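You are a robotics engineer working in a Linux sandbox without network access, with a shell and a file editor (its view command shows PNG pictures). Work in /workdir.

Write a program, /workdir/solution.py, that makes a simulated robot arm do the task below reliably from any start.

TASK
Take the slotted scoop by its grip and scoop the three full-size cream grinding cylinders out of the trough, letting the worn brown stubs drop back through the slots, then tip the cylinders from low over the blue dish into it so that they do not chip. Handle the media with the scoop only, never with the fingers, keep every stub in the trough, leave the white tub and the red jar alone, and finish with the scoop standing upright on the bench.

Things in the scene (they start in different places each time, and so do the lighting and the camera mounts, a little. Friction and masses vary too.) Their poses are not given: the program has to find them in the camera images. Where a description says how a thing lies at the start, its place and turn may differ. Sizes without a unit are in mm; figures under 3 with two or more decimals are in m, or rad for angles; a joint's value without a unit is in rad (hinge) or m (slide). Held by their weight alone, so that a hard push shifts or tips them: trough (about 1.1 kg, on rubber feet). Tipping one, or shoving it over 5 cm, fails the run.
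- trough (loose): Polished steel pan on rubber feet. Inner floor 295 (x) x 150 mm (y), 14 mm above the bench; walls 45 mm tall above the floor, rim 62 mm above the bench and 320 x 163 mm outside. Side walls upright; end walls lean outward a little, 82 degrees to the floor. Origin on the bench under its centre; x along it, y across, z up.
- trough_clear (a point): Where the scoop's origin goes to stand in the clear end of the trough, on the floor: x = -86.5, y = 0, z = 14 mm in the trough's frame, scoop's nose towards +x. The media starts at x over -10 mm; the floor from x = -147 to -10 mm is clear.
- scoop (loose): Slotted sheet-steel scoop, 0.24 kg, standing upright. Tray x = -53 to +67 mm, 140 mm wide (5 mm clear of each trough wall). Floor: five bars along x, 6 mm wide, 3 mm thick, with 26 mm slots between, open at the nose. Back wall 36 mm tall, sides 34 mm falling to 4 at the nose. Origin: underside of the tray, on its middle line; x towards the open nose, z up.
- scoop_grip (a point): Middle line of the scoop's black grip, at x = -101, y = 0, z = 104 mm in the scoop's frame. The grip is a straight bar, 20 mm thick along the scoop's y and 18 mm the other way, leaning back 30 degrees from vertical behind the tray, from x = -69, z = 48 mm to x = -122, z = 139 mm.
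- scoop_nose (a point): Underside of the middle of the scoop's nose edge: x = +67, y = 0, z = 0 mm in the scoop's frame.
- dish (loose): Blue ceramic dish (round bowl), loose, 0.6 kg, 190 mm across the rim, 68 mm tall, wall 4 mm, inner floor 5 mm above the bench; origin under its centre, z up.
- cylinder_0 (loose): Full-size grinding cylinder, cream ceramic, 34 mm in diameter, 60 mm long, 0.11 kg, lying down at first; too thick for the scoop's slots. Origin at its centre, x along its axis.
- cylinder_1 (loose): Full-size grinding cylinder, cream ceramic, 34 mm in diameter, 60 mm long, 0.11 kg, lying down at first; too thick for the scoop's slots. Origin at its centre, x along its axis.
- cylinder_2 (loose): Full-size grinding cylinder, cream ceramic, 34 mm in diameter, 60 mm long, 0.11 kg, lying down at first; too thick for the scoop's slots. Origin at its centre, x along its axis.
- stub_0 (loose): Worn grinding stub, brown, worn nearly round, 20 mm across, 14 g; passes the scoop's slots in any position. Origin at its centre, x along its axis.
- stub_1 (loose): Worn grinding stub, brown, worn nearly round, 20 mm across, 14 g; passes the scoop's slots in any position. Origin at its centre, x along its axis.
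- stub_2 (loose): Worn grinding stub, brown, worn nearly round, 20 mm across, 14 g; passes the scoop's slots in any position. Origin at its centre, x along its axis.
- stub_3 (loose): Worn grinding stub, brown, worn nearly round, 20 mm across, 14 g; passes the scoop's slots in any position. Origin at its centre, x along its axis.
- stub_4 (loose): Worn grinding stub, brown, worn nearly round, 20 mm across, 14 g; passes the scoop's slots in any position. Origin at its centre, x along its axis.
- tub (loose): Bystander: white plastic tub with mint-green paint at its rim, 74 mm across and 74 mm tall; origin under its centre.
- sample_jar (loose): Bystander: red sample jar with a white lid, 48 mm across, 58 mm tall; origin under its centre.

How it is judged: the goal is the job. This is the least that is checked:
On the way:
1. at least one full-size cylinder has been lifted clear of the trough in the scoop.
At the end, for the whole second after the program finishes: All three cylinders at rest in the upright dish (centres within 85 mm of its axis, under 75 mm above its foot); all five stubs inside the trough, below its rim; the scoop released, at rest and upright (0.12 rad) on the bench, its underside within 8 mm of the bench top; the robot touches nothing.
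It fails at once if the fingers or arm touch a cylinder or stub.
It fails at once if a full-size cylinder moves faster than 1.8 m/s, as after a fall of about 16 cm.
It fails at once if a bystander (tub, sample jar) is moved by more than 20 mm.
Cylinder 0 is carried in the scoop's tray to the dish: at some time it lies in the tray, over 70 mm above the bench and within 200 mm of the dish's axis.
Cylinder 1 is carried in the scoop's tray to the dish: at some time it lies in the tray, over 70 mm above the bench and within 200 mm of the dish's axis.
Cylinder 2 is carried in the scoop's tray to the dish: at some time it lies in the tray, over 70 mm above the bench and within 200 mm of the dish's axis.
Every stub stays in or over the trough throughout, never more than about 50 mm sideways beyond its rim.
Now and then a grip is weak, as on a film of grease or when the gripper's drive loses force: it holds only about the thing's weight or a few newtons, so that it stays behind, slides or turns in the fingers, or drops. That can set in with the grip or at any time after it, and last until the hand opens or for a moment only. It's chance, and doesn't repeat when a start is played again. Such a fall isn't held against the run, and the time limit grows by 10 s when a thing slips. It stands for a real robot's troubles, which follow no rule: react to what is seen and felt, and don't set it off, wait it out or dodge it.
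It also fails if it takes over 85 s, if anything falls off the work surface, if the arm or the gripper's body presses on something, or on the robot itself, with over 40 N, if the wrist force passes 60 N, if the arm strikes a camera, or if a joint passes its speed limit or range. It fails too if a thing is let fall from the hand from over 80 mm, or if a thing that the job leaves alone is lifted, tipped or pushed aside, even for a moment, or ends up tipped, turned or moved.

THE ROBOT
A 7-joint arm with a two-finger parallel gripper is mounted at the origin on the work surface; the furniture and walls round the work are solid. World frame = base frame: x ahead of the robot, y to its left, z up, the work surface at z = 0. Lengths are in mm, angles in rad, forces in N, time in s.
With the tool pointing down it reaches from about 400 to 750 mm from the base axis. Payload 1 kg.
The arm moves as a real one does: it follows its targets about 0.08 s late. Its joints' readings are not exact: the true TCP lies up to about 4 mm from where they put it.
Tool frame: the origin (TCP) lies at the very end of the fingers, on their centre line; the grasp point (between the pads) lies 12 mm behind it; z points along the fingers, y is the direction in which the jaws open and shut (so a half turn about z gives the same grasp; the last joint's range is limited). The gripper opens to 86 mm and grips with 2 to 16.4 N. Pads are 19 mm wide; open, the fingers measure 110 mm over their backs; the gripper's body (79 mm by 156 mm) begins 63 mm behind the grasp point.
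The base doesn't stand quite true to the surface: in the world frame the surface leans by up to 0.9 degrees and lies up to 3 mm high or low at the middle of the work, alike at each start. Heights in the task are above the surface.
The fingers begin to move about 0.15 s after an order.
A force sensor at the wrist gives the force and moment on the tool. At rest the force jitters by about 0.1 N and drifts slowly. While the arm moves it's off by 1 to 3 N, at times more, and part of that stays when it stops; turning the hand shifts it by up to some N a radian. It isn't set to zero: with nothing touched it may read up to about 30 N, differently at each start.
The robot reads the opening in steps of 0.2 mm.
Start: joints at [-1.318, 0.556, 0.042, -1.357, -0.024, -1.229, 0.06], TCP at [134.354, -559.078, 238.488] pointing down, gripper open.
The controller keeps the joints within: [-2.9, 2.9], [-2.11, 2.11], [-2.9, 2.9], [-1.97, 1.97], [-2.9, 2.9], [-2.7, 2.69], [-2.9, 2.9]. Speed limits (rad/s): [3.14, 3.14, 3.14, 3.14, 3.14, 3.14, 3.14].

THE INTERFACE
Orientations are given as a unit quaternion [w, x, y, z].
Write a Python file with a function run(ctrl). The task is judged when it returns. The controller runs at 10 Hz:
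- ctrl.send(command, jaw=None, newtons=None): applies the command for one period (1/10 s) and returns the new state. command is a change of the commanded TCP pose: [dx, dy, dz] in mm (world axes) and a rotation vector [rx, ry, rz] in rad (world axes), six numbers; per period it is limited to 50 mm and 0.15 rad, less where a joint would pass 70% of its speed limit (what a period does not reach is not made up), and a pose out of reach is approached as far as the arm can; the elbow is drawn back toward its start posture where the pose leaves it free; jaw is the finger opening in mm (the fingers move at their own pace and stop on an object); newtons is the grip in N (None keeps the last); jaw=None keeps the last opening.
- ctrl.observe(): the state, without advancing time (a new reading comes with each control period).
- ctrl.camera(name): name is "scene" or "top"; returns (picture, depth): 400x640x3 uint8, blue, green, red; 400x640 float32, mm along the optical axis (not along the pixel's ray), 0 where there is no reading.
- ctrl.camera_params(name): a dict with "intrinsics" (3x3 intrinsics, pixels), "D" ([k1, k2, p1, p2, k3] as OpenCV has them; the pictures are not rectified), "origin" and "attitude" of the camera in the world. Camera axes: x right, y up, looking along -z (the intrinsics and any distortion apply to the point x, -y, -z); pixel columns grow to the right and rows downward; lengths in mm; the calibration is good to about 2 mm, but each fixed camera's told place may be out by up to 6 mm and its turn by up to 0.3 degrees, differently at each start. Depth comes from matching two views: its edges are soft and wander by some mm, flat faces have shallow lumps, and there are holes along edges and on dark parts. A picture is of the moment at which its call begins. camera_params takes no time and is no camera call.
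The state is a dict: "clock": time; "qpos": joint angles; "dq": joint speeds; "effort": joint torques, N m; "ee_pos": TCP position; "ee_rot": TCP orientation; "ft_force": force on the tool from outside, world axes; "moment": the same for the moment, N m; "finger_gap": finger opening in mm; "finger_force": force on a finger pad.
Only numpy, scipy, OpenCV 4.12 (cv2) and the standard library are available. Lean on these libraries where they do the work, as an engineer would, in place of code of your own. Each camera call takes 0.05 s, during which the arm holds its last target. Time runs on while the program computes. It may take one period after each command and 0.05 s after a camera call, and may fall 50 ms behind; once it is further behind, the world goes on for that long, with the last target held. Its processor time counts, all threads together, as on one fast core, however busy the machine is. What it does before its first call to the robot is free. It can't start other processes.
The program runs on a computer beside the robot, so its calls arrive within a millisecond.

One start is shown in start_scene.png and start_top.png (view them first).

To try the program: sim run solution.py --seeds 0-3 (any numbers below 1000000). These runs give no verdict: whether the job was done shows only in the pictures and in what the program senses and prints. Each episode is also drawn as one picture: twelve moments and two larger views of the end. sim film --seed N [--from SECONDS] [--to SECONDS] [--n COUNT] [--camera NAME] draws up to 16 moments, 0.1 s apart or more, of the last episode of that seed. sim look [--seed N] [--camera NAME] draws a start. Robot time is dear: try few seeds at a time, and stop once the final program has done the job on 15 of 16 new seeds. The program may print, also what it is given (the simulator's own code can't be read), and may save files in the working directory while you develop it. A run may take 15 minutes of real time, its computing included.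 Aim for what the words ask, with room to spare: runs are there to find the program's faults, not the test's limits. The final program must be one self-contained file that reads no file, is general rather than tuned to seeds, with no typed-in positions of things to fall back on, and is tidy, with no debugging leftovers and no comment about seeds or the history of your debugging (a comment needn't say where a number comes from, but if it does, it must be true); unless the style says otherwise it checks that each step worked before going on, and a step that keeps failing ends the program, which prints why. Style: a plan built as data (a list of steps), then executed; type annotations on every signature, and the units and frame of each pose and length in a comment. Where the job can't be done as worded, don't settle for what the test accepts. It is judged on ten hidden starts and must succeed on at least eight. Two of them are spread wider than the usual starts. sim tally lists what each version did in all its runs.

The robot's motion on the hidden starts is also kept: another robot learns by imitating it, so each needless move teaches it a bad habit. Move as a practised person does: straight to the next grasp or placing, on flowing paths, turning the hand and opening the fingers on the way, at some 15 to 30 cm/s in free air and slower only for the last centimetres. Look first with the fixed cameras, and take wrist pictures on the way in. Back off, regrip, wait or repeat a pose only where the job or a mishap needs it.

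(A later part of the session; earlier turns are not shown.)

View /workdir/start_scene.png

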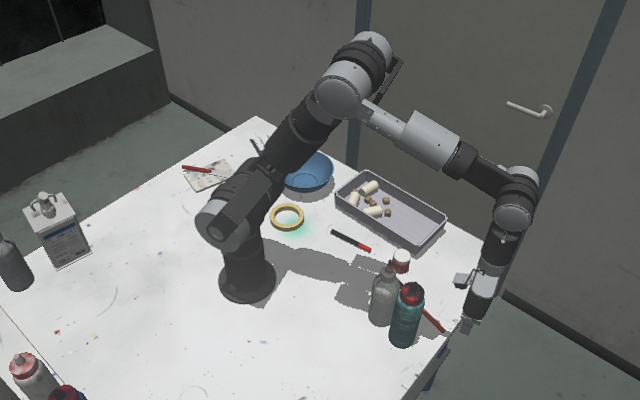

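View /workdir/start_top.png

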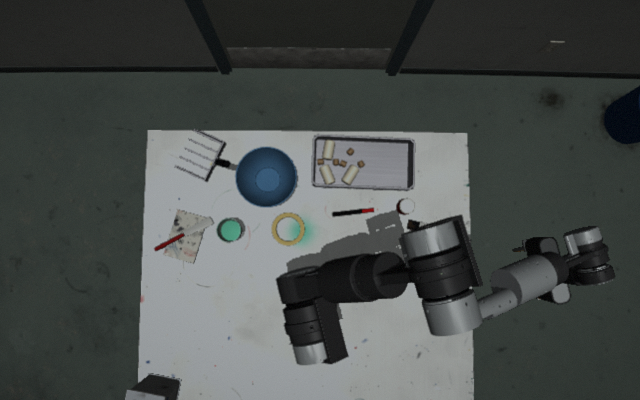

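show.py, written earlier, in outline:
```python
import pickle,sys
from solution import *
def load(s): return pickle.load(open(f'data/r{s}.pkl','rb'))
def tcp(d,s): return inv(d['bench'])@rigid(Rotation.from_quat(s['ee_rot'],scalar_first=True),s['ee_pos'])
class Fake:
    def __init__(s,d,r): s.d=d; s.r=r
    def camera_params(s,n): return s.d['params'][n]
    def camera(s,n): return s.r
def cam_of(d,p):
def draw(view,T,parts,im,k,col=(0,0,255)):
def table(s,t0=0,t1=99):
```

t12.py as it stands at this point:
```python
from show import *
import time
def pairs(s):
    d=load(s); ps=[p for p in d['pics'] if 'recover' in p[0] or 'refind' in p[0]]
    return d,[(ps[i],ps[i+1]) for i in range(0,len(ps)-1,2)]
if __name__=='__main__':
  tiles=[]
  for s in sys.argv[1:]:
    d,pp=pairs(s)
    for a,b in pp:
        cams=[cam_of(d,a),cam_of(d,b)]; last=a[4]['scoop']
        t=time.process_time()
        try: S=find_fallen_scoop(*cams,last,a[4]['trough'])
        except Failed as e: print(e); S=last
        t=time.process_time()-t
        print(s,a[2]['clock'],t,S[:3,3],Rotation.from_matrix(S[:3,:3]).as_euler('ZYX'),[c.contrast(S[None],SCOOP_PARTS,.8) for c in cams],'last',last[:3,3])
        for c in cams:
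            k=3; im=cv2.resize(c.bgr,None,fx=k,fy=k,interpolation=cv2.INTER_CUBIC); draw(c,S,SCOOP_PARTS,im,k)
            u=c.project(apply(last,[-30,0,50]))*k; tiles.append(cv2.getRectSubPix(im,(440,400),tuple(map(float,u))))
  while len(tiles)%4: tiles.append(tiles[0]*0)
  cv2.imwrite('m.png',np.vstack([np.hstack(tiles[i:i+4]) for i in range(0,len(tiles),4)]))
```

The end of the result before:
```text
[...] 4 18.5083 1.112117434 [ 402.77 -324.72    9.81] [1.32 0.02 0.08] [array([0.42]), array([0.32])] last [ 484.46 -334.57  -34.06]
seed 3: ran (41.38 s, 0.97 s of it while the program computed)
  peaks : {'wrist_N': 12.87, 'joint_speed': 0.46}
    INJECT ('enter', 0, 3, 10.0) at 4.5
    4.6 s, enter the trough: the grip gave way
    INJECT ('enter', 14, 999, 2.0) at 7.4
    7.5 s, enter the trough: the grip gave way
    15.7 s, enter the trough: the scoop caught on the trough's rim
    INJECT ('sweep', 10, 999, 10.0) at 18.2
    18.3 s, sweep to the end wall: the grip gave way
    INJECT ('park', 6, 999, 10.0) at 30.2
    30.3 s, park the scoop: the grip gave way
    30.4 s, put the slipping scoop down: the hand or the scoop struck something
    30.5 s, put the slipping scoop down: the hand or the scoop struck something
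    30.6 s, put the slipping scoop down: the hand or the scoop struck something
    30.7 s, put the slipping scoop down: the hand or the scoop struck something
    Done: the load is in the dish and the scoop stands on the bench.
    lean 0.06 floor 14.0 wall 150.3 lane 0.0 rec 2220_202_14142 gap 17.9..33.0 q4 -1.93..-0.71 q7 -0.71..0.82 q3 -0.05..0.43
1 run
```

```bash
cd /workdir && python3 -c "
from show import *
table(3,4.3,21);print();table(3,29.5,41)"; python3 - <<'E'
from t12 import *
d,pp=pairs(4); a,b=pp[1]; top,side=cam_of(d,a),cam_of(d,b)
for z in (0,14):
    U,s=fit_standing_scoop(top,top.cloud(),z); print(U[:3,3],heading(U),s)
E
```

```text
4.37 p/close_jaws [385.7 -18.3  -1.3] [-0.37  0.    0.  ] F [-0.6 -1.  -0.2] M [-0.04  0.34  0.04] 17.9 16.4
4.47 p/close_jaws [385.3 -19.8  -1. ] [-0.37  0.    0.  ] F [ 0.1 -1.5 -0.8] M [0.03 0.51 0.04] 17.9 16.4
4.57 enter        [385.  -20.9  -0.5] [-0.37  0.    0.  ] F [ 0.2 -1.6 -1.5] M [0.06 0.63 0.01] 17.9 10.0
4.67 own/set_down [384.7 -21.6   0. ] [-0.37  0.    0.  ] F [ 0.4 -1.9 -1.7] M [ 0.04  0.63 -0.01] 17.9 10.0
4.77 t_down/stand [384.3 -21.8  -0.5] [-0.37  0.    0.  ] F [ 0.1 -1.5 -2.1] M [ 0.04  0.63 -0.02] 17.9 10.0
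4.87 ip/open_jaws [384.6 -21.6  -0.4] [-0.37  0.    0.  ] F [ 0.9 -1.4 -1.8] M [0.08 0.63 0.02] 17.9 16.4
4.97 ip/open_jaws [384.1 -22.8   0.2] [-0.37 -0.   -0.  ] F [-0.3 -1.6 -0.2] M [-0.02  0.34 -0.01] 21.8 0.0
5.07 ip/open_jaws [384.4 -23.    0.5] [-0.37 -0.   -0.  ] F [-0.2 -2.4  0.4] M [-0.03  0.29 -0.01] 30.6 0.0
5.17 _down/regrip [384.4 -22.4   0.1] [-0.37  0.    0.  ] F [-0.  -2.   0.1] M [-0.01  0.29  0.01] 31.8 0.0
5.27 _down/regrip [384.4 -22.   -0.2] [-0.37  0.    0.  ] F [ 0.1 -2.1 -0. ] M [-0.02  0.29 -0.  ] 32.0 0.0
5.37 _down/regrip [384.7 -21.8  -0.2] [-0.37  0.    0.  ] F [ 0.2 -2.2  0.4] M [-0.02  0.28 -0.01] 32.0 0.0
5.47 _down/regrip [385.2 -21.5  -0.1] [-0.37  0.    0.  ] F [ 0.2 -2.   0.3] M [-0.03  0.3  -0.  ] 32.0 0.0
5.57 _down/regrip [385.4 -21.2  -0.1] [-0.37  0.    0.  ] F [ 0.1 -2.2  0.4] M [-0.02  0.29  0.  ] 32.0 0.0
5.67 p/close_jaws [385.5 -21.2  -0.1] [-0.37  0.   -0.  ] F [ 0.  -2.1  0.5] M [-0.02  0.29  0.  ] 32.0 0.0
5.77 p/close_jaws [385.5 -21.2  -0.1] [-0.37  0.    0.  ] F [ 0.1 -2.2  0.5] M [-0.03  0.3  -0.01] 28.0 0.0
5.87 p/close_jaws [385.3 -21.   -0.3] [-0.37  0.   -0.  ] F [ 0.2 -1.7 -0.6] M [-0.03  0.37  0.  ] 17.9 16.4
5.97 p/close_jaws [385.3 -21.   -0.3] [-0.37  0.   -0.  ] F [-0.2 -1.8 -0.9] M [-0.02  0.41  0.  ] 17.9 16.4
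6.07 enter        [385.4 -21.   -0.1] [-0.37  0.    0.  ] F [-0.1 -1.8 -1.2] M [-0.04  0.47  0.  ] 17.9 16.4
6.17 enter        [386.1 -20.1   0.5] [-0.36 -0.    0.  ] F [-0.2 -2.1 -1.4] M [-0.02  0.62 -0.05] 17.9 16.4
6.27 enter        [386.9 -17.9   4.3] [-0.36 -0.    0.01] F [ 1.3 -0.9 -3.3] M [0.11 0.73 0.04] 17.9 16.4
6.37 enter        [387.1 -20.3  17. ] [-0.37 -0.    0.01] F [ 1.5 -1.8 -3. ] M [ 0.04  0.7  -0.01] 17.9 16.4
6.47 enter        [386.6 -21.9  34.2] [-0.37 -0.    0.  ] F [-0.9 -2.2 -2.5] M [ 0.04  0.67 -0.02] 17.9 16.4
6.57 enter        [386.5 -21.8  52.5] [-0.37 -0.   -0.  ] F [ 0.8 -1.7 -1.6] M [0.07 0.64 0.01] 17.9 16.4
6.67 enter        [385.3 -21.4  70.9] [-0.36 -0.   -0.  ] F [ 2.2 -2.2 -1.8] M [0.08 0.55 0.02] 17.9 16.4
6.77 enter        [380.6 -20.4  85.8] [-0.35  0.   -0.  ] F [ 2.5 -2.6 -0.7] M [0.09 0.54 0.03] 17.9 16.4
6.87 enter        [369.2 -19.6  95.8] [-0.34  0.01 -0.  ] F [ 1.3 -2.1 -2.5] M [0.1  0.47 0.02] 17.9 16.4
6.97 enter        [346.5 -19.7 102.1] [-0.32  0.02 -0.01] F [ 2.2 -2.  -0.8] M [0.1  0.52 0.05] 17.9 16.4
7.07 enter        [320.7 -19.5 102.8] [-0.3   0.03 -0.01] F [-0.4 -2.7 -0.9] M [0.02 0.6  0.01] 17.9 16.4
7.17 enter        [293.5 -17.9 101.9] [-0.28  0.04 -0.01] F [-0.5 -1.1 -3.3] M [-0.    0.63 -0.  ] 17.9 16.4
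7.27 enter        [265.9 -16.3 101.2] [-0.26  0.05 -0.01] F [ 0.2 -1.8 -3. ] M [-0.    0.58  0.  ] 17.9 16.4
7.37 enter        [237.2 -14.2 100.2] [-0.24  0.06 -0.01] F [-0.2 -2.3 -1.6] M [-0.02  0.62  0.01] 17.9 16.4
7.47 enter        [211.  -12.6 100.2] [-0.21  0.07 -0.01] F [ 1.  -2.6 -0.8] M [-0.03  0.53  0.02] 22.5 1.9
7.57 own/set_down [189.8 -14.2  96.6] [-0.22  0.08 -0.01] F [-6.  -4.4 -3. ] M [-0.35  0.98 -0.06] 26.5 1.9
7.67 own/set_down [206.9 -12.1 103.1] [-0.21  0.07 -0.01] F [ 0.2 -1.3  0.1] M [-0.1   0.38 -0.05] 29.9 1.7
7.77 own/set_down [209.7 -12.6 105.5] [-0.21  0.07 -0.01] F [-1.2 -1.7 -1.8] M [-0.12  0.6  -0.01] 30.4 1.7
7.87 own/set_down [215.4  -9.1 111.3] [-0.21  0.05  0.  ] F [-1.2 -0.5 -1.4] M [0.02 0.6  0.02] 31.8 1.8
7.97 own/set_down [221.6 -13.2 120.7] [-0.22  0.03 -0.  ] F [-0.3 -1.4 -2.1] M [-0.1   0.63 -0.01] 32.0 1.7
8.07 own/set_down [229.9 -17.  129. ] [-0.24  0.01 -0.01] F [-1.4 -3.3 -0.8] M [-0.12  0.67 -0.03] 31.6 1.8
8.17 own/set_down [249.1 -17.2 131.7] [-0.25  0.   -0.01] F [-2.4 -1.7 -2.2] M [-0.08  0.75 -0.02] 32.2 1.7
8.27 own/set_down [276.6 -18.7 133.4] [-0.27 -0.   -0.  ] F [ 1.  -0.4 -0.3] M [-0.06  0.61 -0.02] 33.0 1.7
8.37 own/set_down [301.6 -19.1 133.1] [-0.29 -0.   -0.  ] F [-0.9 -1.2 -0.3] M [0.02 0.59 0.  ] 31.1 1.7
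8.47 own/set_down [326.1 -19.9 132.4] [-0.31 -0.   -0.  ] F [-0.1 -2.5 -1. ] M [0.03 0.57 0.01] 29.2 1.7
8.57 own/set_down [349.7 -20.8 131.3] [-0.33 -0.   -0.  ] F [ 0.8 -3.2 -1.7] M [0.03 0.52 0.  ] 28.9 1.7
8.67 own/set_down [368.9 -21.4 127.7] [-0.34 -0.   -0.  ] F [ 1.1 -1.2 -0.3] M [0.05 0.49 0.01] 28.7 1.7
8.77 own/set_down [381.4 -21.8 120.4] [-0.35 -0.   -0.01] F [ 2.1 -0.9 -1.7] M [0.08 0.48 0.01] 28.0 1.7
8.87 own/set_down [385.6 -23.4 111.3] [-0.36 -0.   -0.01] F [ 0.2 -0.1 -0.8] M [0.11 0.47 0.05] 27.5 1.8
8.97 own/set_down [385.9 -24.5  96.9] [-0.36 -0.   -0.01] F [-0.1 -3.4 -2.8] M [0.07 0.58 0.  ] 27.7 1.8
9.07 own/set_down [385.  -24.9  81.6] [-0.37 -0.   -0.01] F [ 0.8 -3.  -2. ] M [ 0.02  0.62 -0.02] 28.2 1.8
9.17 own/set_down [384.7 -24.5  67.8] [-0.37 -0.   -0.01] F [ 0.4 -3.  -0.7] M [ 0.02  0.61 -0.01] 29.2 1.8
9.27 own/set_down [384.6 -22.   55.1] [-0.37  0.   -0.  ] F [-0.7 -0.8 -1.2] M [0.16 0.65 0.05] 30.1 1.7
9.37 t_down/stand [384.7 -21.4  47.3] [-0.37  0.    0.  ] F [ 0.3 -1.6 -2.3] M [ 0.    0.59 -0.03] 26.0 1.8
9.47 t_down/stand [385.4 -20.6  42.9] [-0.37  0.    0.  ] F [-0.4 -1.7 -1.1] M [ 0.01  0.56 -0.  ] 24.3 1.8
9.57 t_down/stand [385.1 -20.5  40.1] [-0.37  0.    0.  ] F [-0.9 -2.2 -0.2] M [ 0.    0.5  -0.01] 23.4 1.8
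9.67 t_down/stand [385.4 -20.3  37.4] [-0.37  0.    0.  ] F [-0.5 -2.  -0.6] M [ 0.01  0.49 -0.02] 22.7 1.8
9.77 t_down/stand [385.5 -20.1  34.6] [-0.37  0.    0.  ] F [-0.1 -2.  -0.4] M [ 0.01  0.49 -0.01] 22.0 1.8
9.87 t_down/stand [385.5 -20.1  32. ] [-0.37  0.    0.  ] F [-0.1 -1.8 -0.8] M [ 0.02  0.48 -0.02] 21.5 1.8
9.97 t_down/stand [385.5 -20.2  29.4] [-0.37  0.    0.  ] F [-0.7 -1.7 -1.1] M [ 0.01  0.48 -0.01] 20.8 1.8
10.07 t_down/stand [385.5 -20.3  26.8] [-0.37  0.    0.  ] F [ 0.5 -1.9 -1.2] M [ 0.02  0.47 -0.  ] 20.3 1.8
10.17 t_down/stand [385.5 -20.4  24.3] [-0.37  0.    0.  ] F [-0.1 -1.7 -0.8] M [0.   0.48 0.  ] 20.0 1.8
10.27 t_down/stand [385.6 -20.5  21.7] [-0.37  0.    0.  ] F [-1.1 -2.2 -0.6] M [ 0.01  0.48 -0.  ] 19.4 1.9
10.37 t_down/stand [385.6 -20.7  19.1] [-0.37  0.    0.  ] F [ 0.1 -0.8 -1.1] M [ 0.02  0.46 -0.  ] 19.1 1.9
10.47 t_down/stand [385.6 -20.7  16.4] [-0.37  0.    0.  ] F [-0.3 -1.  -0.9] M [0.02 0.46 0.  ] 18.7 1.9
10.57 t_down/stand [385.6 -20.8  13.7] [-0.37  0.    0.  ] F [ 0.1 -1.7 -0.8] M [0.01 0.45 0.  ] 18.4 1.9
10.67 t_down/stand [385.6 -20.8  11. ] [-0.36  0.    0.  ] F [-0.4 -1.6 -1.1] M [ 0.01  0.46 -0.  ] 18.2 2.0
10.77 t_down/stand [385.7 -20.8   8.3] [-0.36  0.    0.  ] F [-0.5 -1.5 -0.9] M [-0.01  0.39  0.01] 18.1 2.0
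10.87 t_down/stand [386.  -21.1   6.9] [-0.36 -0.    0.  ] F [-0.9 -0.8  4.7] M [0.06 0.   0.08] 18.1 2.0
10.97 t_down/stand [386.  -21.7   3.7] [-0.36 -0.   -0.  ] F [-0.6 -1.5  4.4] M [-0.02  0.    0.02] 18.2 2.0
11.07 ip/open_jaws [386.  -21.6   3.9] [-0.37 -0.    0.  ] F [-2.5 -0.5 12.6] M [ 0.   -0.66  0.11] 18.1 16.4
11.17 ip/open_jaws [386.  -21.4   1.9] [-0.36 -0.   -0.  ] F [-0.7 -1.  -0.2] M [-0.02  0.33  0.01] 22.0 0.2
11.27 _down/regrip [386.3 -21.4   2.7] [-0.36 -0.   -0.  ] F [ 0.4 -1.1  1. ] M [0.   0.23 0.01] 30.6 0.0
11.37 _down/regrip [387.  -19.9   1.7] [-0.36 -0.    0.  ] F [ 0.7 -0.8  0.1] M [0.05 0.3  0.05] 31.8 0.0
11.47 _down/regrip [385.4 -21.5   1.8] [-0.37  0.   -0.  ] F [-0.1 -1.6  0.1] M [-0.04  0.31 -0.03] 32.0 0.0
11.57 _down/regrip [385.1 -22.    1.5] [-0.37  0.   -0.  ] F [ 0.5 -1.8  0.9] M [-0.04  0.3  -0.03] 32.0 0.0
11.67 _down/regrip [385.4 -20.9   0.6] [-0.37  0.   -0.  ] F [ 0.1 -1.4  0. ] M [0.02 0.29 0.02] 32.0 0.0
11.77 p/close_jaws [385.3 -21.3   0.1] [-0.36  0.   -0.  ] F [-0.3 -1.6  0.4] M [-0.02  0.3  -0.01] 32.0 0.0
11.87 p/close_jaws [385.2 -21.2  -0.1] [-0.36  0.   -0.  ] F [ 0.  -2.3  0.1] M [-0.03  0.3  -0.01] 28.0 0.0
11.97 p/close_jaws [386.6 -21.6   0.9] [-0.36 -0.   -0.  ] F [ 1.2 -2.2  2.7] M [-0.06 -0.1   0.01] 18.2 16.1
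12.07 p/close_jaws [386.3 -21.5   0.7] [-0.37 -0.   -0.  ] F [ 0.2 -1.9  3.1] M [-0.12 -0.17 -0.01] 18.2 16.2
12.17 enter        [387.3 -21.7   1.3] [-0.36 -0.    0.  ] F [ 2.1 -2.5  3.5] M [-0.2  -0.4  -0.04] 17.9 15.8
12.27 enter        [386.  -21.2   0.6] [-0.37 -0.    0.  ] F [ 0.7 -2.5  2.5] M [-0.2  -0.12 -0.05] 17.9 15.6
12.37 enter        [385.6 -16.9   2.3] [-0.37  0.    0.01] F [ 0.4 -1.4 -2.7] M [ 0.04  0.55 -0.03] 17.9 15.6
12.47 enter        [385.4 -15.6  13.6] [-0.37  0.    0.01] F [-0.1 -0.9 -3.7] M [0.12 0.7  0.02] 17.9 16.4
12.57 enter        [385.5 -19.2  31.8] [-0.37  0.    0.  ] F [-0.5 -3.1 -1.8] M [-0.01  0.66 -0.05] 17.9 16.4
12.67 enter        [385.2 -19.4  50.3] [-0.36  0.    0.  ] F [ 0.8 -2.1 -1.3] M [0.09 0.65 0.01] 17.9 16.4
12.77 enter        [384.2 -19.1  68.8] [-0.36  0.    0.  ] F [ 0.1 -1.7 -1.8] M [0.07 0.55 0.02] 17.9 16.4
12.87 enter        [379.9 -18.4  84. ] [-0.35  0.   -0.  ] F [ 1.  -1.4 -1.6] M [0.09 0.51 0.04] 17.9 16.4
12.97 enter        [368.2 -17.8  94. ] [-0.34  0.01 -0.  ] F [ 1.7 -4.  -0.9] M [0.1  0.47 0.04] 17.9 16.4
13.07 enter        [345.7 -18.2 100.5] [-0.32  0.02 -0.01] F [-0.3 -1.6 -0. ] M [0.11 0.52 0.05] 17.9 16.4
13.17 enter        [319.9 -18.3 101.4] [-0.3   0.03 -0.01] F [ 0.6 -1.9 -2.2] M [ 0.02  0.6  -0.01] 17.9 16.4
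13.27 enter        [292.1 -16.5 100.5] [-0.28  0.04 -0.01] F [-1.3 -0.  -3.3] M [0.   0.62 0.  ] 17.9 16.4
13.37 enter        [263.6 -14.7  99.7] [-0.26  0.05 -0.01] F [-1.6 -2.4  1.3] M [-0.01  0.6  -0.  ] 17.9 16.4
13.47 enter        [236.  -13.   99.1] [-0.24  0.06 -0.01] F [-0.5 -3.2 -1.7] M [-0.02  0.63  0.01] 17.9 16.4
13.57 enter        [210.6 -11.7  99.2] [-0.21  0.07 -0.01] F [-0.6  0.3 -4.9] M [-0.04  0.56  0.  ] 17.9 16.4
13.67 enter        [184.3 -10.4  98.9] [-0.19  0.08 -0.01] F [-1.3 -1.  -2. ] M [-0.05  0.58  0.01] 17.9 16.4
13.77 enter        [158.1  -9.   98.8] [-0.16  0.09 -0.01] F [-1.8 -0.4  0.2] M [-0.08  0.56  0.01] 17.9 16.4
13.87 enter        [132.   -7.7  98.7] [-0.14  0.1  -0.01] F [-1.8 -0.4 -1.4] M [-0.09  0.54  0.  ] 17.9 16.4
13.97 enter        [105.7  -6.3  98.5] [-0.11  0.11 -0.  ] F [ 0.4 -0.4 -2.9] M [-0.1   0.52  0.01] 17.9 16.4
14.07 enter        [79.4 -5.  98.4] [-0.09  0.12 -0.  ] F [ 0.1  2.3 -0.7] M [-0.11  0.52  0.  ] 17.9 16.4
14.17 enter        [53.1 -3.8 98.4] [-0.06  0.13 -0.  ] F [ 0.1 -0.9 -1.4] M [-0.13  0.49 -0.  ] 17.9 16.4
14.27 enter        [27.1 -2.8 97.7] [-0.04  0.14 -0.  ] F [ 0.2 -0.8 -1.9] M [-0.18  0.55 -0.  ] 17.9 16.4
14.37 enter        [ 4.9 -1.8 96.1] [-0.02  0.15  0.  ] F [-1.2 -2.2 -1.4] M [-0.21  0.58 -0.01] 17.9 16.4
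14.47 enter        [-10.2  -1.2  92.6] [-0.01  0.16  0.  ] F [-0.4 -2.1 -1.5] M [-0.24  0.61 -0.01] 17.9 16.4
14.57 enter        [-16.5  -0.6  88.6] [-0.    0.16  0.  ] F [-1.4 -1.6 -1.9] M [-0.18  0.56  0.  ] 17.9 16.4
14.67 enter        [-16.8  -0.3  85.2] [0.   0.16 0.  ] F [ 0.4 -1.3 -2.4] M [-0.11  0.38  0.02] 17.9 16.4
14.77 enter        [-20.2  -3.9  81. ] [-0.    0.16 -0.01] F [-0.4 -2.1 -1.7] M [-0.31  0.54 -0.05] 17.9 16.4
14.87 enter        [-20.   -2.3  75.3] [ 0.    0.16 -0.01] F [-0.3 -0.6 -1.6] M [-0.15  0.46  0.01] 17.9 16.4
14.97 enter        [-18.6  -1.6  68.4] [ 0.    0.16 -0.  ] F [ 0.7 -0.8 -2.2] M [-0.15  0.46  0.01] 17.9 16.4
15.07 enter        [-17.5  -1.1  63.4] [ 0.    0.15 -0.  ] F [-1.7 -1.   0.9] M [-0.21  0.06  0.05] 17.9 16.4
15.17 enter        [-17.4  -0.5  61.8] [ 0.01  0.15 -0.01] F [-0.4 -1.6  2.3] M [-0.25 -0.17  0.07] 17.9 16.5
15.27 enter        [-17.1   0.1  62.8] [ 0.    0.15 -0.  ] F [ 0.  -2.2 -0.1] M [-0.48  0.05 -0.12] 17.9 16.4
15.37 enter        [-17.7   3.4  63.8] [0.   0.15 0.  ] F [-0.1 -2.  -2.1] M [-0.09  0.59  0.05] 17.9 16.4
15.47 enter        [-17.9   5.4  68.5] [0.   0.15 0.01] F [-0.3 -1.4 -3.4] M [-0.16  0.56  0.03] 17.9 16.4
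15.57 enter        [-19.5   4.2  77.6] [0.   0.16 0.  ] F [-0.7 -1.8 -1.5] M [-0.16  0.48  0.  ] 17.9 16.4
15.67 enter        [-19.9   3.6  82.6] [-0.    0.16 -0.  ] F [ 0.4 -2.6 -1. ] M [-0.17  0.45  0.01] 17.9 16.4
15.77 enter        [-19.6   3.3  83.4] [-0.    0.16 -0.  ] F [-0.2 -2.3 -2.2] M [-0.19  0.48 -0.01] 17.9 16.4
15.87 enter        [-19.4   3.4  83.3] [-0.    0.16 -0.  ] F [-0.1 -1.9 -2.1] M [-0.16  0.45 -0.  ] 17.9 16.4
15.97 enter        [-20.5   2.2  81.3] [-0.    0.17 -0.01] F [-1.2 -2.4 -1.5] M [-0.21  0.49 -0.01] 17.9 16.4
16.07 enter        [-19.    2.6  77.1] [-0.    0.16 -0.01] F [-0.4 -0.4 -3.5] M [-0.15  0.48  0.01] 17.9 16.4
16.17 enter        [-18.    1.6  72.7] [-0.    0.16 -0.01] F [-0.2 -1.6 -1.4] M [-0.17  0.43 -0.  ] 17.9 16.4
16.27 enter        [-16.6   2.1  65.1] [ 0.    0.16 -0.01] F [ 0.2 -2.1 -1.2] M [-0.18  0.46 -0.  ] 17.9 16.4
16.37 enter        [-16.2   3.7  57.8] [ 0.    0.16 -0.  ] F [-0.4 -1.2 -1.6] M [-0.14  0.48 -0.02] 17.9 16.4
16.47 enter        [-17.1   4.6  51.8] [0.   0.16 0.  ] F [-0.3 -1.2 -2.3] M [-0.16  0.46  0.02] 17.9 16.4
16.57 enter        [-17.5   4.8  45.8] [-0.    0.16  0.  ] F [-0.3 -2.  -1.4] M [-0.19  0.49 -0.  ] 17.9 16.4
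16.67 enter        [-17.2   5.1  39.7] [-0.    0.16  0.  ] F [-0.7 -1.1 -1.3] M [-0.18  0.46 -0.01] 17.9 16.4
16.77 enter        [-17.1   5.5  33.2] [-0.    0.16  0.  ] F [-0.1 -1.5 -1.9] M [-0.18  0.48  0.  ] 17.9 16.4
16.87 enter        [-16.8   5.6  27.4] [-0.    0.16  0.  ] F [ 0.6 -1.5 -2.7] M [-0.17  0.49  0.01] 17.9 16.4
16.97 enter        [-16.3   5.4  22.8] [-0.    0.16  0.  ] F [ 0.5 -1.6 -1.4] M [-0.18  0.48  0.01] 17.9 16.4
17.07 enter        [-16.4   5.2  19.6] [-0.    0.16  0.  ] F [ 0.1 -1.7 -1.5] M [-0.18  0.46 -0.  ] 17.9 16.4
17.17 enter        [-16.2   5.2  18.4] [-0.    0.16  0.  ] F [-0.2 -2.4  0.6] M [-0.06  0.02 -0.04] 17.9 16.4
17.27 sweep        [-16.1   5.1  17.8] [-0.    0.16  0.  ] F [-0.6 -2.4  1.2] M [-0.04 -0.09 -0.04] 17.9 16.5
17.37 sweep        [-15.3   5.1  17.9] [-0.    0.16  0.  ] F [-1.4 -1.9  1.7] M [0.01 0.02 0.  ] 17.9 16.4
17.47 sweep        [-10.9   6.2  17.7] [-0.    0.15  0.  ] F [-1.7 -2.4  1.3] M [-0.02 -0.05 -0.01] 17.9 16.5
17.57 sweep        [-3.1  8.  17.2] [-0.    0.13  0.01] F [-0.8 -1.2  3.1] M [-0.04 -0.18 -0.  ] 17.9 16.5
17.67 sweep        [ 5.3  8.8 15.7] [-0.    0.12  0.01] F [-2.8 -1.9  2.9] M [-0.04 -0.23  0.04] 18.1 16.7
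17.77 sweep        [15.   7.  17.1] [-0.    0.11  0.  ] F [-1.3 -2.4  2. ] M [ 0.02 -0.01  0.09] 17.9 16.5
17.87 sweep        [26.6  3.7 18.3] [0.   0.11 0.  ] F [ 1.  -0.4 -0.5] M [-0.01  0.3   0.06] 17.9 16.4
17.97 sweep        [37.8  2.7 19.3] [ 0.01  0.1  -0.  ] F [-0.6 -1.  -1.3] M [0.09 0.64 0.17] 17.9 16.4
18.07 sweep        [47.1  2.3 19.9] [ 0.01  0.1  -0.  ] F [-0.7 -0.1 -2. ] M [0.1  0.71 0.19] 17.9 16.4
18.17 sweep        [56.   2.4 20.3] [ 0.    0.09 -0.  ] F [-2.3 -1.5 -2.1] M [0.05 0.66 0.17] 17.9 16.4
18.27 sweep        [65.2  2.2 20.6] [ 0.    0.09 -0.  ] F [ 0.9 -1.8 -2.5] M [-0.02  0.59  0.11] 17.9 10.0
18.37 own/set_down [71.4  1.4 21.7] [ 0.    0.08 -0.  ] F [-0.  -1.6 -1.7] M [0.05 0.5  0.1 ] 17.9 10.0
18.47 t_down/stand [67.2  1.3 24.6] [ 0.    0.08 -0.01] F [ 0.9 -0.7 -0.9] M [0.02 0.48 0.11] 17.9 10.0
18.57 t_down/stand [63.8  1.8 22.8] [ 0.    0.06 -0.01] F [ 0.  -2.1 -0.7] M [-0.11  0.59  0.05] 17.9 10.0
18.67 t_down/stand [65.   3.3 18.9] [-0.    0.02 -0.  ] F [ 0.4 -0.7  0.6] M [-0.14  0.13 -0.06] 17.9 10.0
18.77 t_down/stand [64.5  4.5 16.7] [-0.  0.  0.] F [-1.  -1.8  6.4] M [-0.12 -0.34 -0.1 ] 18.1 10.0
18.87 ip/open_jaws [64.5  4.4 17.4] [-0. -0. -0.] F [-0.4 -1.6  7.5] M [ 0.06 -0.54 -0.04] 17.9 16.4
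18.97 ip/open_jaws [64.3  3.3 15.8] [-0. -0. -0.] F [ 0.  -2.4  1. ] M [-0.18  0.3  -0.02] 21.8 0.0
19.07 ip/open_jaws [64.2  3.2 15.5] [-0. -0. -0.] F [-0.4 -2.7  0.4] M [-0.18  0.29 -0.03] 30.6 0.0
19.17 _down/regrip [63.9  3.4 15.4] [-0.  0. -0.] F [-0.8 -2.1  0.1] M [-0.15  0.31 -0.01] 31.8 0.0
19.27 _down/regrip [65.5  4.3 15.1] [-0. -0.  0.] F [-0.1 -1.3  1.1] M [-0.14  0.28 -0.01] 32.0 0.0
19.37 _down/regrip [64.6  4.1 16.2] [-0.  0. -0.] F [-0.5 -1.3  0.6] M [-0.13  0.29 -0.  ] 32.0 0.0
19.47 _down/regrip [64.7  4.6 18.2] [-0.  0. -0.] F [-0.1 -1.7  0.3] M [-0.12  0.28 -0.01] 32.0 0.0
19.57 _down/regrip [64.7  5.5 19.1] [-0.  0.  0.] F [ 0.  -1.8  0.6] M [-0.13  0.28 -0.  ] 32.0 0.0
19.67 p/close_jaws [64.8  5.8 19.5] [-0.  0.  0.] F [-0.1 -1.7  0.6] M [-0.14  0.28 -0.  ] 32.0 0.0
19.77 p/close_jaws [65.6  5.6 19.6] [ 0. -0.  0.] F [-0.5 -2.   0.9] M [-0.14  0.28 -0.01] 28.0 0.0
19.87 p/close_jaws [66.   5.4 19.6] [ 0. -0.  0.] F [ 0.4 -2.2  0.3] M [-0.16  0.27 -0.03] 17.9 16.4
19.97 p/close_jaws [66.1  5.4 19.6] [ 0. -0.  0.] F [ 0.2 -1.4  0.2] M [-0.13  0.29 -0.  ] 17.9 16.4
20.07 sweep        [66.2  5.3 19.6] [0. 0. 0.] F [-0.1 -1.7 -0.4] M [-0.14  0.32  0.02] 17.9 16.4
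20.17 sweep        [66.1  3.2 19.7] [ 0.    0.01 -0.  ] F [-1.1 -1.5 -1.6] M [-0.06  0.4   0.06] 17.9 16.4
20.27 sweep        [69.8  3.1 19.6] [ 0.    0.02 -0.  ] F [-1.6 -1.7 -0.2] M [-0.01  0.36  0.07] 17.9 16.4
20.37 sweep        [77.7  3.2 19.9] [ 0.    0.03 -0.  ] F [-0.4 -0.8 -1.2] M [-0.02  0.44  0.08] 17.9 16.4
20.47 sweep        [86.2  3.1 20.2] [ 0.    0.05 -0.  ] F [-1.9 -1.2 -0.3] M [0.03 0.64 0.11] 17.9 16.4
20.57 sweep        [96.   2.9 20.7] [ 0.    0.06 -0.  ] F [-1.  -2.6 -1.1] M [0.02 0.72 0.08] 17.9 16.4
20.67 sweep        [105.4   2.8  20.8] [ 0.01  0.07 -0.  ] F [-1.9 -1.1 -1.2] M [0.02 0.74 0.09] 17.9 16.4
20.77 sweep        [114.1   3.2  20.5] [ 0.    0.07 -0.  ] F [-2.  -0.5 -1.6] M [-0.03  0.61  0.03] 17.9 16.4
20.87 sweep        [121.4   3.9  20.1] [-0.    0.06 -0.  ] F [-1.5 -2.1  1.4] M [-0.07  0.42  0.  ] 17.9 16.4
20.97 sweep        [127.    4.7  19.8] [-0.    0.06 -0.  ] F [-1.8 -2.   1.2] M [-0.08  0.29  0.03] 17.9 16.4

29.52 tip          [595.6  29.   56.3] [-0.01  0.85 -0.01] F [-0.8 -2.4 -3. ] M [-0.28 -0.25  0.08] 17.9 16.3
29.62 tip          [593.6  29.2  59.5] [-0.01  0.85 -0.01] F [ 0.7 -1.4 -2.7] M [-0.18 -0.38  0.02] 17.9 16.3
29.72 ark/set_down [593.4  29.7  67.5] [-0.    0.84 -0.01] F [ 1.9 -0.8 -3.9] M [-0.12 -0.65 -0.02] 17.9 16.3
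29.82 ark/set_down [587.7  26.8  81.8] [-0.02  0.8  -0.02] F [ 2.3 -2.  -3.3] M [-0.2  -0.51 -0.01] 17.9 16.3
29.92 ark/set_down [576.   24.3  90. ] [-0.04  0.75 -0.03] F [ 0.3 -5.4 -1.7] M [-0.18 -0.47 -0.  ] 17.9 16.3
30.02 ark/set_down [557.3  20.4  94.2] [-0.07  0.68 -0.04] F [ 1.9 -0.9 -0.1] M [-0.13 -0.29 -0.  ] 17.9 16.3
30.12 ark/set_down [533.4  14.5  95.7] [-0.11  0.6  -0.04] F [ 1.4 -2.6 -0.8] M [-0.14 -0.05  0.01] 17.9 16.3
30.22 ark/set_down [509.    9.2  95.5] [-0.16  0.51 -0.05] F [-1.4 -0.5 -0.9] M [-0.11  0.13  0.01] 17.9 16.3
30.32 ark/set_down [486.3   3.9  95. ] [-0.19  0.42 -0.05] F [-2.9 -0.1 -2.4] M [-0.08  0.24  0.  ] 18.1 10.0
30.42 own/set_down [450.8  -0.4  89.2] [-0.24  0.41 -0.04] F [-18.2  -0.4  -4.4] M [0.12 1.86 0.15] 18.2 10.2
30.52 own/set_down [483.4  -1.2  96.3] [-0.21  0.39 -0.05] F [14.1 -2.7 -1.2] M [-0.14 -0.86 -0.11] 19.4 9.1
30.62 own/set_down [448.6  -8.6  90.2] [-0.25  0.41 -0.06] F [-13.5  -2.9  -1.3] M [-0.29  0.79 -0.03] 21.3 8.7
30.72 own/set_down [473.8  -3.5  93.7] [-0.22  0.39 -0.06] F [7.3 0.3 0.7] M [ 0.21 -0.07  0.  ] 25.8 8.1
30.82 own/set_down [448.1 -16.6  91.4] [-0.26  0.4  -0.07] F [-5.3 -3.9  1.3] M [-0.29 -0.14 -0.14] 20.1 10.6
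30.92 own/set_down [473.5  -8.3  92.8] [-0.22  0.37 -0.07] F [ 2.3 -1.6 -1.2] M [0.02 0.38 0.04] 20.5 10.2
31.02 own/set_down [478.4  -8.6  89.1] [-0.21  0.33 -0.06] F [ 4.9 -2.5  0.5] M [-0.14 -0.24 -0.08] 17.9 10.0
31.12 own/set_down [474.9  -7.6  80. ] [-0.21  0.27 -0.05] F [-0.3 -1.8 -0.3] M [-0.04  0.38  0.02] 17.9 10.0
31.22 own/set_down [475.2  -6.7  69.5] [-0.2   0.19 -0.03] F [ 1.2 -1.  -1.4] M [-0.07  0.46  0.02] 17.9 10.0
31.32 own/set_down [472.7  -7.   58.4] [-0.2   0.11 -0.02] F [-2.1 -2.1 -3.3] M [-0.11  0.75  0.  ] 17.9 10.0
31.42 own/set_down [471.6  -7.   49.7] [-0.2   0.06 -0.01] F [-0.9 -2.  -3. ] M [-0.09  0.81  0.01] 17.9 10.0
31.52 t_down/stand [472.3  -7.1  44.6] [-0.2   0.02 -0.  ] F [ 0.8 -2.4 -3. ] M [-0.07  0.74  0.01] 17.9 10.0
31.62 t_down/stand [474.3  -7.   42. ] [-0.2   0.01 -0.  ] F [-0.2 -2.  -1.8] M [-0.11  0.71 -0.01] 17.9 10.0
31.72 t_down/stand [478.1  -5.2  40.5] [-0.2  0.  -0. ] F [-0.3 -2.5 -1. ] M [-0.09  0.63 -0.  ] 17.9 10.0
31.82 t_down/stand [479.5  -3.7  37.9] [-0.2  0.   0. ] F [ 0.3 -1.7 -1.9] M [-0.11  0.67 -0.  ] 17.9 10.0
31.92 t_down/stand [479.2  -3.2  35. ] [-0.2  0.   0. ] F [ 0.3 -2.3 -3. ] M [-0.11  0.71  0.  ] 17.9 10.0
32.02 t_down/stand [479.7  -2.5  33.5] [-0.19 -0.    0.  ] F [-0.5 -1.   3.2] M [-0.06  0.14  0.13] 17.9 10.0
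32.12 t_down/stand [480.2  -2.2  31.3] [-0.19 -0.    0.  ] F [-0.4 -0.2  5.1] M [ 0.01 -0.13  0.21] 18.1 10.1
32.22 wn/open_jaws [480.7  -1.5  30.2] [-0.19 -0.01  0.  ] F [-0.7  0.7  6.9] M [ 0.01 -0.38  0.28] 18.1 16.6
32.32 wn/open_jaws [479.6  -3.4  29. ] [-0.2 -0.   0. ] F [-1.2 -2.4  0. ] M [-0.09  0.39 -0.02] 22.0 0.0
32.42 wn/open_jaws [479.5  -3.   29.3] [-0.2 -0.   0. ] F [-1.2 -1.3  1.4] M [-0.05  0.36  0.01] 37.8 0.0
32.52 nd/open_jaws [480.6  -1.2  29.3] [-0.2  -0.    0.01] F [-0.1 -0.8 -0.2] M [-0.02  0.29  0.02] 45.1 0.0
32.62 nd/open_jaws [480.3  -2.2  29.8] [-0.2  -0.    0.01] F [-0.8 -2.3  0.6] M [-0.1   0.3  -0.02] 49.9 0.0
32.72 nd/open_jaws [480.7  -1.3  29.8] [-0.2  -0.01  0.01] F [ 0.1 -2.3  0.9] M [-0.09  0.3  -0.01] 58.7 0.0
32.82 refind       [481.    0.2  30. ] [-0.2  -0.01  0.01] F [ 0.2 -1.8  1. ] M [-0.08  0.31 -0.01] 59.9 0.0
32.92 refind       [480.7   2.8  32.9] [-0.19 -0.01  0.01] F [-0.3 -1.   0.4] M [-0.06  0.29  0.01] 60.0 0.0
33.02 refind       [477.3   1.   41.9] [-0.19 -0.01  0.01] F [ 0.6 -0.7  0.1] M [-0.08  0.27 -0.01] 60.0 0.0
33.12 refind       [468.6  -2.5  55.7] [-0.19 -0.01  0.  ] F [ 0.2 -0.8  1. ] M [-0.08  0.29 -0.01] 60.0 0.0
33.22 refind       [458.2  -4.1  71.4] [-0.19 -0.01  0.  ] F [ 0.3 -0.5 -0.4] M [-0.07  0.29 -0.  ] 60.0 0.0
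33.32 refind       [447.5  -6.2  88.3] [-0.19 -0.01  0.  ] F [-2.5 -1.3  3.1] M [-0.09  0.29 -0.02] 60.0 0.0
33.42 refind       [434.9  -8.2 103.5] [-0.2  -0.01  0.  ] F [-0.5 -2.8  0.2] M [-0.09  0.27 -0.02] 60.0 0.0
33.52 refind       [418.4 -11.  115.9] [-0.22 -0.01  0.  ] F [-0.1 -2.8  3.5] M [-0.1   0.25 -0.02] 60.0 0.0
33.62 refind       [395.7 -14.1 124.1] [-0.26 -0.    0.  ] F [ 0.5 -4.1  0.6] M [-0.06  0.26 -0.01] 60.0 0.0
33.72 refind       [367.6 -16.9 128.5] [-0.31 -0.    0.  ] F [ 2.2 -4.7  0.7] M [-0.05  0.29  0.  ] 60.0 0.0
33.82 refind       [338.  -20.5 132.4] [-0.37  0.    0.  ] F [ 1.7 -0.4  1.3] M [-0.02  0.3   0.  ] 60.0 0.0
33.92 refind       [308.2 -24.3 136.3] [-0.43 -0.    0.  ] F [ 0.1 -2.7 -0.7] M [-0.    0.29  0.  ] 60.0 0.0
34.02 refind       [278.2 -27.8 140.3] [-0.49  0.    0.  ] F [-2.6 -2.6  1.9] M [0.04 0.32 0.  ] 60.0 0.0
34.12 refind       [252.2 -30.7 144.5] [-0.54  0.   -0.  ] F [-1.4 -3.9  1. ] M [ 0.04  0.34 -0.  ] 60.0 0.0
34.22 refind       [233.9 -32.9 147.7] [-0.57  0.   -0.  ] F [-0.8 -2.7  0.6] M [ 0.06  0.34 -0.  ] 60.0 0.0
34.32 refind       [225.9 -34.7 149.6] [-0.59 -0.   -0.  ] F [-0.5 -2.8  0. ] M [ 0.04  0.31 -0.01] 60.0 0.0
35.07 grasp        [234.1 -20.9 148.6] [-0.55 -0.01  0.09] F [ 0.1 -1.   0.4] M [0.07 0.31 0.  ] 60.0 0.0
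35.17 grasp        [238.1 -24.2 148.3] [-0.54 -0.01  0.08] F [-1.9 -1.6  1. ] M [ 0.03  0.33 -0.02] 56.1 0.0
35.27 grasp        [250.6 -22.4 143.4] [-0.51 -0.01  0.08] F [-0.7 -1.2 -0.3] M [0.1  0.37 0.01] 47.3 0.0
35.37 grasp        [277.1 -20.5 137.6] [-0.45 -0.01  0.07] F [ 0.3 -4.8  1.3] M [ 0.03  0.32 -0.  ] 46.1 0.0
35.47 grasp        [307.2 -17.9 131.1] [-0.38 -0.01  0.06] F [-0.3 -2.3  0.4] M [ 0.01  0.31 -0.01] 46.1 0.0
35.57 grasp        [338.6 -13.7 124.5] [-0.3  -0.01  0.05] F [ 2.5 -1.5  1.7] M [-0.    0.29 -0.01] 45.9 0.0
35.67 grasp        [368.8  -7.7 117.7] [-0.23 -0.01  0.03] F [-1.1 -4.8  1.5] M [-0.03  0.29 -0.01] 45.9 0.0
35.77 grasp        [398.1   0.  109.9] [-0.15 -0.01  0.02] F [-0.8 -2.1  1.8] M [-0.04  0.26 -0.01] 45.9 0.0
35.87 grasp        [423.8   7.8 101.3] [-0.09 -0.01  0.01] F [-0.5 -1.5 -0.6] M [-0.06  0.25 -0.01] 45.9 0.0
35.97 grasp        [443.3  14.   91.3] [-0.05 -0.    0.  ] F [ 1.1 -1.6  2.3] M [-0.07  0.23 -0.01] 45.9 0.0
36.07 grasp        [454.3  18.3  78.8] [-0.03  0.   -0.  ] F [ 0.7 -1.8  1.1] M [-0.06  0.27 -0.  ] 45.9 0.0
36.17 grasp        [462.4  19.8  66.2] [-0.02  0.   -0.  ] F [ 0.4 -1.7  0.2] M [-0.07  0.27 -0.01] 45.9 0.0
36.27 grasp        [469.2  20.5  53.6] [-0.02  0.   -0.  ] F [ 0.4 -2.3  1. ] M [-0.06  0.29 -0.  ] 45.9 0.0
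36.37 grasp        [476.1  21.1  41.6] [-0.02  0.   -0.  ] F [ 0.2 -2.3  0.8] M [-0.06  0.28 -0.01] 45.9 0.0
36.47 grasp        [482.7  21.8  30.5] [-0.02  0.   -0.  ] F [-1.3 -0.9  0.8] M [-0.06  0.28 -0.  ] 45.9 0.0
36.57 grasp        [488.4  22.5  20.6] [-0.02  0.   -0.  ] F [ 0.5 -0.8  0.4] M [-0.06  0.28 -0.01] 45.9 0.0
36.67 grasp        [493.3  23.7  12.2] [-0.02  0.    0.  ] F [ 0.8 -1.1  0.5] M [-0.06  0.28  0.  ] 45.9 0.0
36.77 grasp        [497.1  24.4   5.7] [-0.02  0.    0.  ] F [-0.3 -1.3  0.3] M [-0.06  0.29 -0.01] 45.9 0.0
36.87 grasp        [499.7  24.8   1.6] [-0.02 -0.    0.  ] F [ 0.3 -0.9  0.3] M [-0.05  0.28 -0.01] 45.9 0.0
36.97 grasp        [501.   24.7  -0. ] [-0.02 -0.    0.  ] F [-0.  -1.9  0.6] M [-0.07  0.28 -0.01] 45.9 0.0
37.07 p/close_jaws [501.7  24.5  -0.2] [-0.02 -0.    0.  ] F [-0.1 -2.   0.5] M [-0.07  0.28 -0.01] 45.9 0.0
37.17 p/close_jaws [502.2  24.6  -0. ] [-0.02 -0.   -0.  ] F [ 0.1 -2.3  0.5] M [-0.08  0.28 -0.01] 42.0 0.0
37.27 p/close_jaws [502.6  24.7   0.1] [-0.02 -0.   -0.  ] F [-0.  -2.1  0.8] M [-0.07  0.28 -0.  ] 26.3 0.0
37.37 p/close_jaws [501.4  24.9  -0.6] [-0.02  0.   -0.  ] F [-0.5 -2.1 -0.3] M [-0.12  0.32 -0.01] 17.9 16.4
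37.47 p/close_jaws [500.8  24.6  -0.6] [-0.02  0.   -0.  ] F [-0.  -2.4 -0.4] M [-0.12  0.28  0.02] 17.9 16.4
37.57 ark/set_down [500.4  24.7  -0.6] [-0.03  0.    0.  ] F [ 0.4 -1.9 -0.6] M [-0.15  0.3   0.  ] 17.9 16.4
37.67 ark/set_down [499.7  24.8  -0.7] [-0.03  0.    0.  ] F [-0.2 -2.2 -0.2] M [-0.19  0.16 -0.  ] 17.9 16.4
37.77 ark/set_down [499.2  23.9  -0.3] [-0.03 -0.    0.  ] F [ 1.1 -1.2 -0.1] M [-0.03  0.19  0.11] 17.9 16.4
37.87 t_down/stand [492.6  16.8  -0.5] [-0.05  0.    0.  ] F [ 0.5 -0.8 -0.5] M [-0.11  0.3   0.05] 17.9 16.4
37.97 t_down/stand [485.4   9.8  -0.7] [-0.07  0.    0.  ] F [-0.1 -2.2 -0.8] M [-0.1   0.33  0.04] 17.9 16.4
38.07 t_down/stand [481.4   5.6  -1.2] [-0.09 -0.    0.  ] F [ 0.  -2.3  0.8] M [-0.1   0.03  0.12] 17.9 16.4
38.17 t_down/stand [481.    4.3  -1.1] [-0.09 -0.    0.  ] F [-0.9  0.6  9.1] M [ 0.16 -0.68  0.32] 17.9 16.4
38.27 rk/open_jaws [480.8   4.1  -0.9] [-0.1  -0.01  0.  ] F [-0.8  1.5 10.8] M [ 0.26 -0.99  0.45] 17.9 16.5
38.37 rk/open_jaws [479.3   2.   -2.7] [-0.1 -0.   0. ] F [-0.5 -1.6 -0. ] M [-0.04  0.33  0.01] 21.8 0.2
38.47 rk/open_jaws [479.1   1.9  -2.2] [-0.1 -0.   0. ] F [ 0.1 -1.4  1.5] M [-0.    0.23  0.  ] 37.7 0.0
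38.57 park         [479.6   3.2  -2.4] [-0.1  -0.    0.01] F [-0.3 -1.4  0.4] M [0.   0.32 0.02] 44.9 0.0
38.67 park         [479.7   4.6   0.7] [-0.1  -0.01  0.01] F [ 0.3 -1.8  0. ] M [-0.04  0.27  0.  ] 45.9 0.0
38.77 park         [475.2   5.    9.9] [-0.09 -0.01  0.01] F [1.1 0.3 0.7] M [-0.04  0.27 -0.  ] 45.9 0.0
38.87 park         [466.1   3.4  24.3] [-0.09 -0.    0.  ] F [-1.1 -0.8  1. ] M [-0.05  0.29 -0.  ] 45.9 0.0
38.97 park         [456.2   3.   41.4] [-0.09 -0.    0.  ] F [-0.5 -0.8  1.2] M [-0.05  0.28  0.  ] 45.9 0.0
39.07 park         [445.2   1.9  59.1] [-0.1 -0.  -0. ] F [-0.5 -1.8  2.1] M [-0.05  0.3  -0.  ] 45.9 0.0
39.17 park         [436.2   1.4  74.1] [-0.1 -0.  -0. ] F [-2.2 -1.8  1.5] M [-0.04  0.3  -0.  ] 45.9 0.0
39.27 park         [429.8   1.   84.3] [-0.1 -0.  -0. ] F [-0.2 -2.8  1. ] M [-0.06  0.29 -0.01] 45.9 0.0
39.37 park         [427.6   1.8  88.9] [-0.09 -0.   -0.  ] F [ 0.2 -1.5  0.6] M [-0.04  0.29 -0.  ] 45.9 0.0
39.65 inspect      [427.5   2.8  89.9] [-0.09 -0.    0.  ] F [ 0.3 -1.7  0.8] M [-0.04  0.29 -0.01] 45.9 0.0
39.75 inspect      [427.5   2.8  89.9] [-0.09 -0.    0.  ] F [ 0.  -1.7  0.9] M [-0.05  0.29 -0.01] 45.9 0.0
39.85 inspect      [427.6   2.8  89.9] [-0.09 -0.    0.  ] F [-0.  -1.5  0.7] M [-0.05  0.29 -0.01] 45.9 0.0
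[ 788.49 -887.03    0.  ] 0.8863875000000001 0.19539894919382603
[ 783.27 -877.86   14.  ] 0.8835687499999998 0.19199899755347968
```

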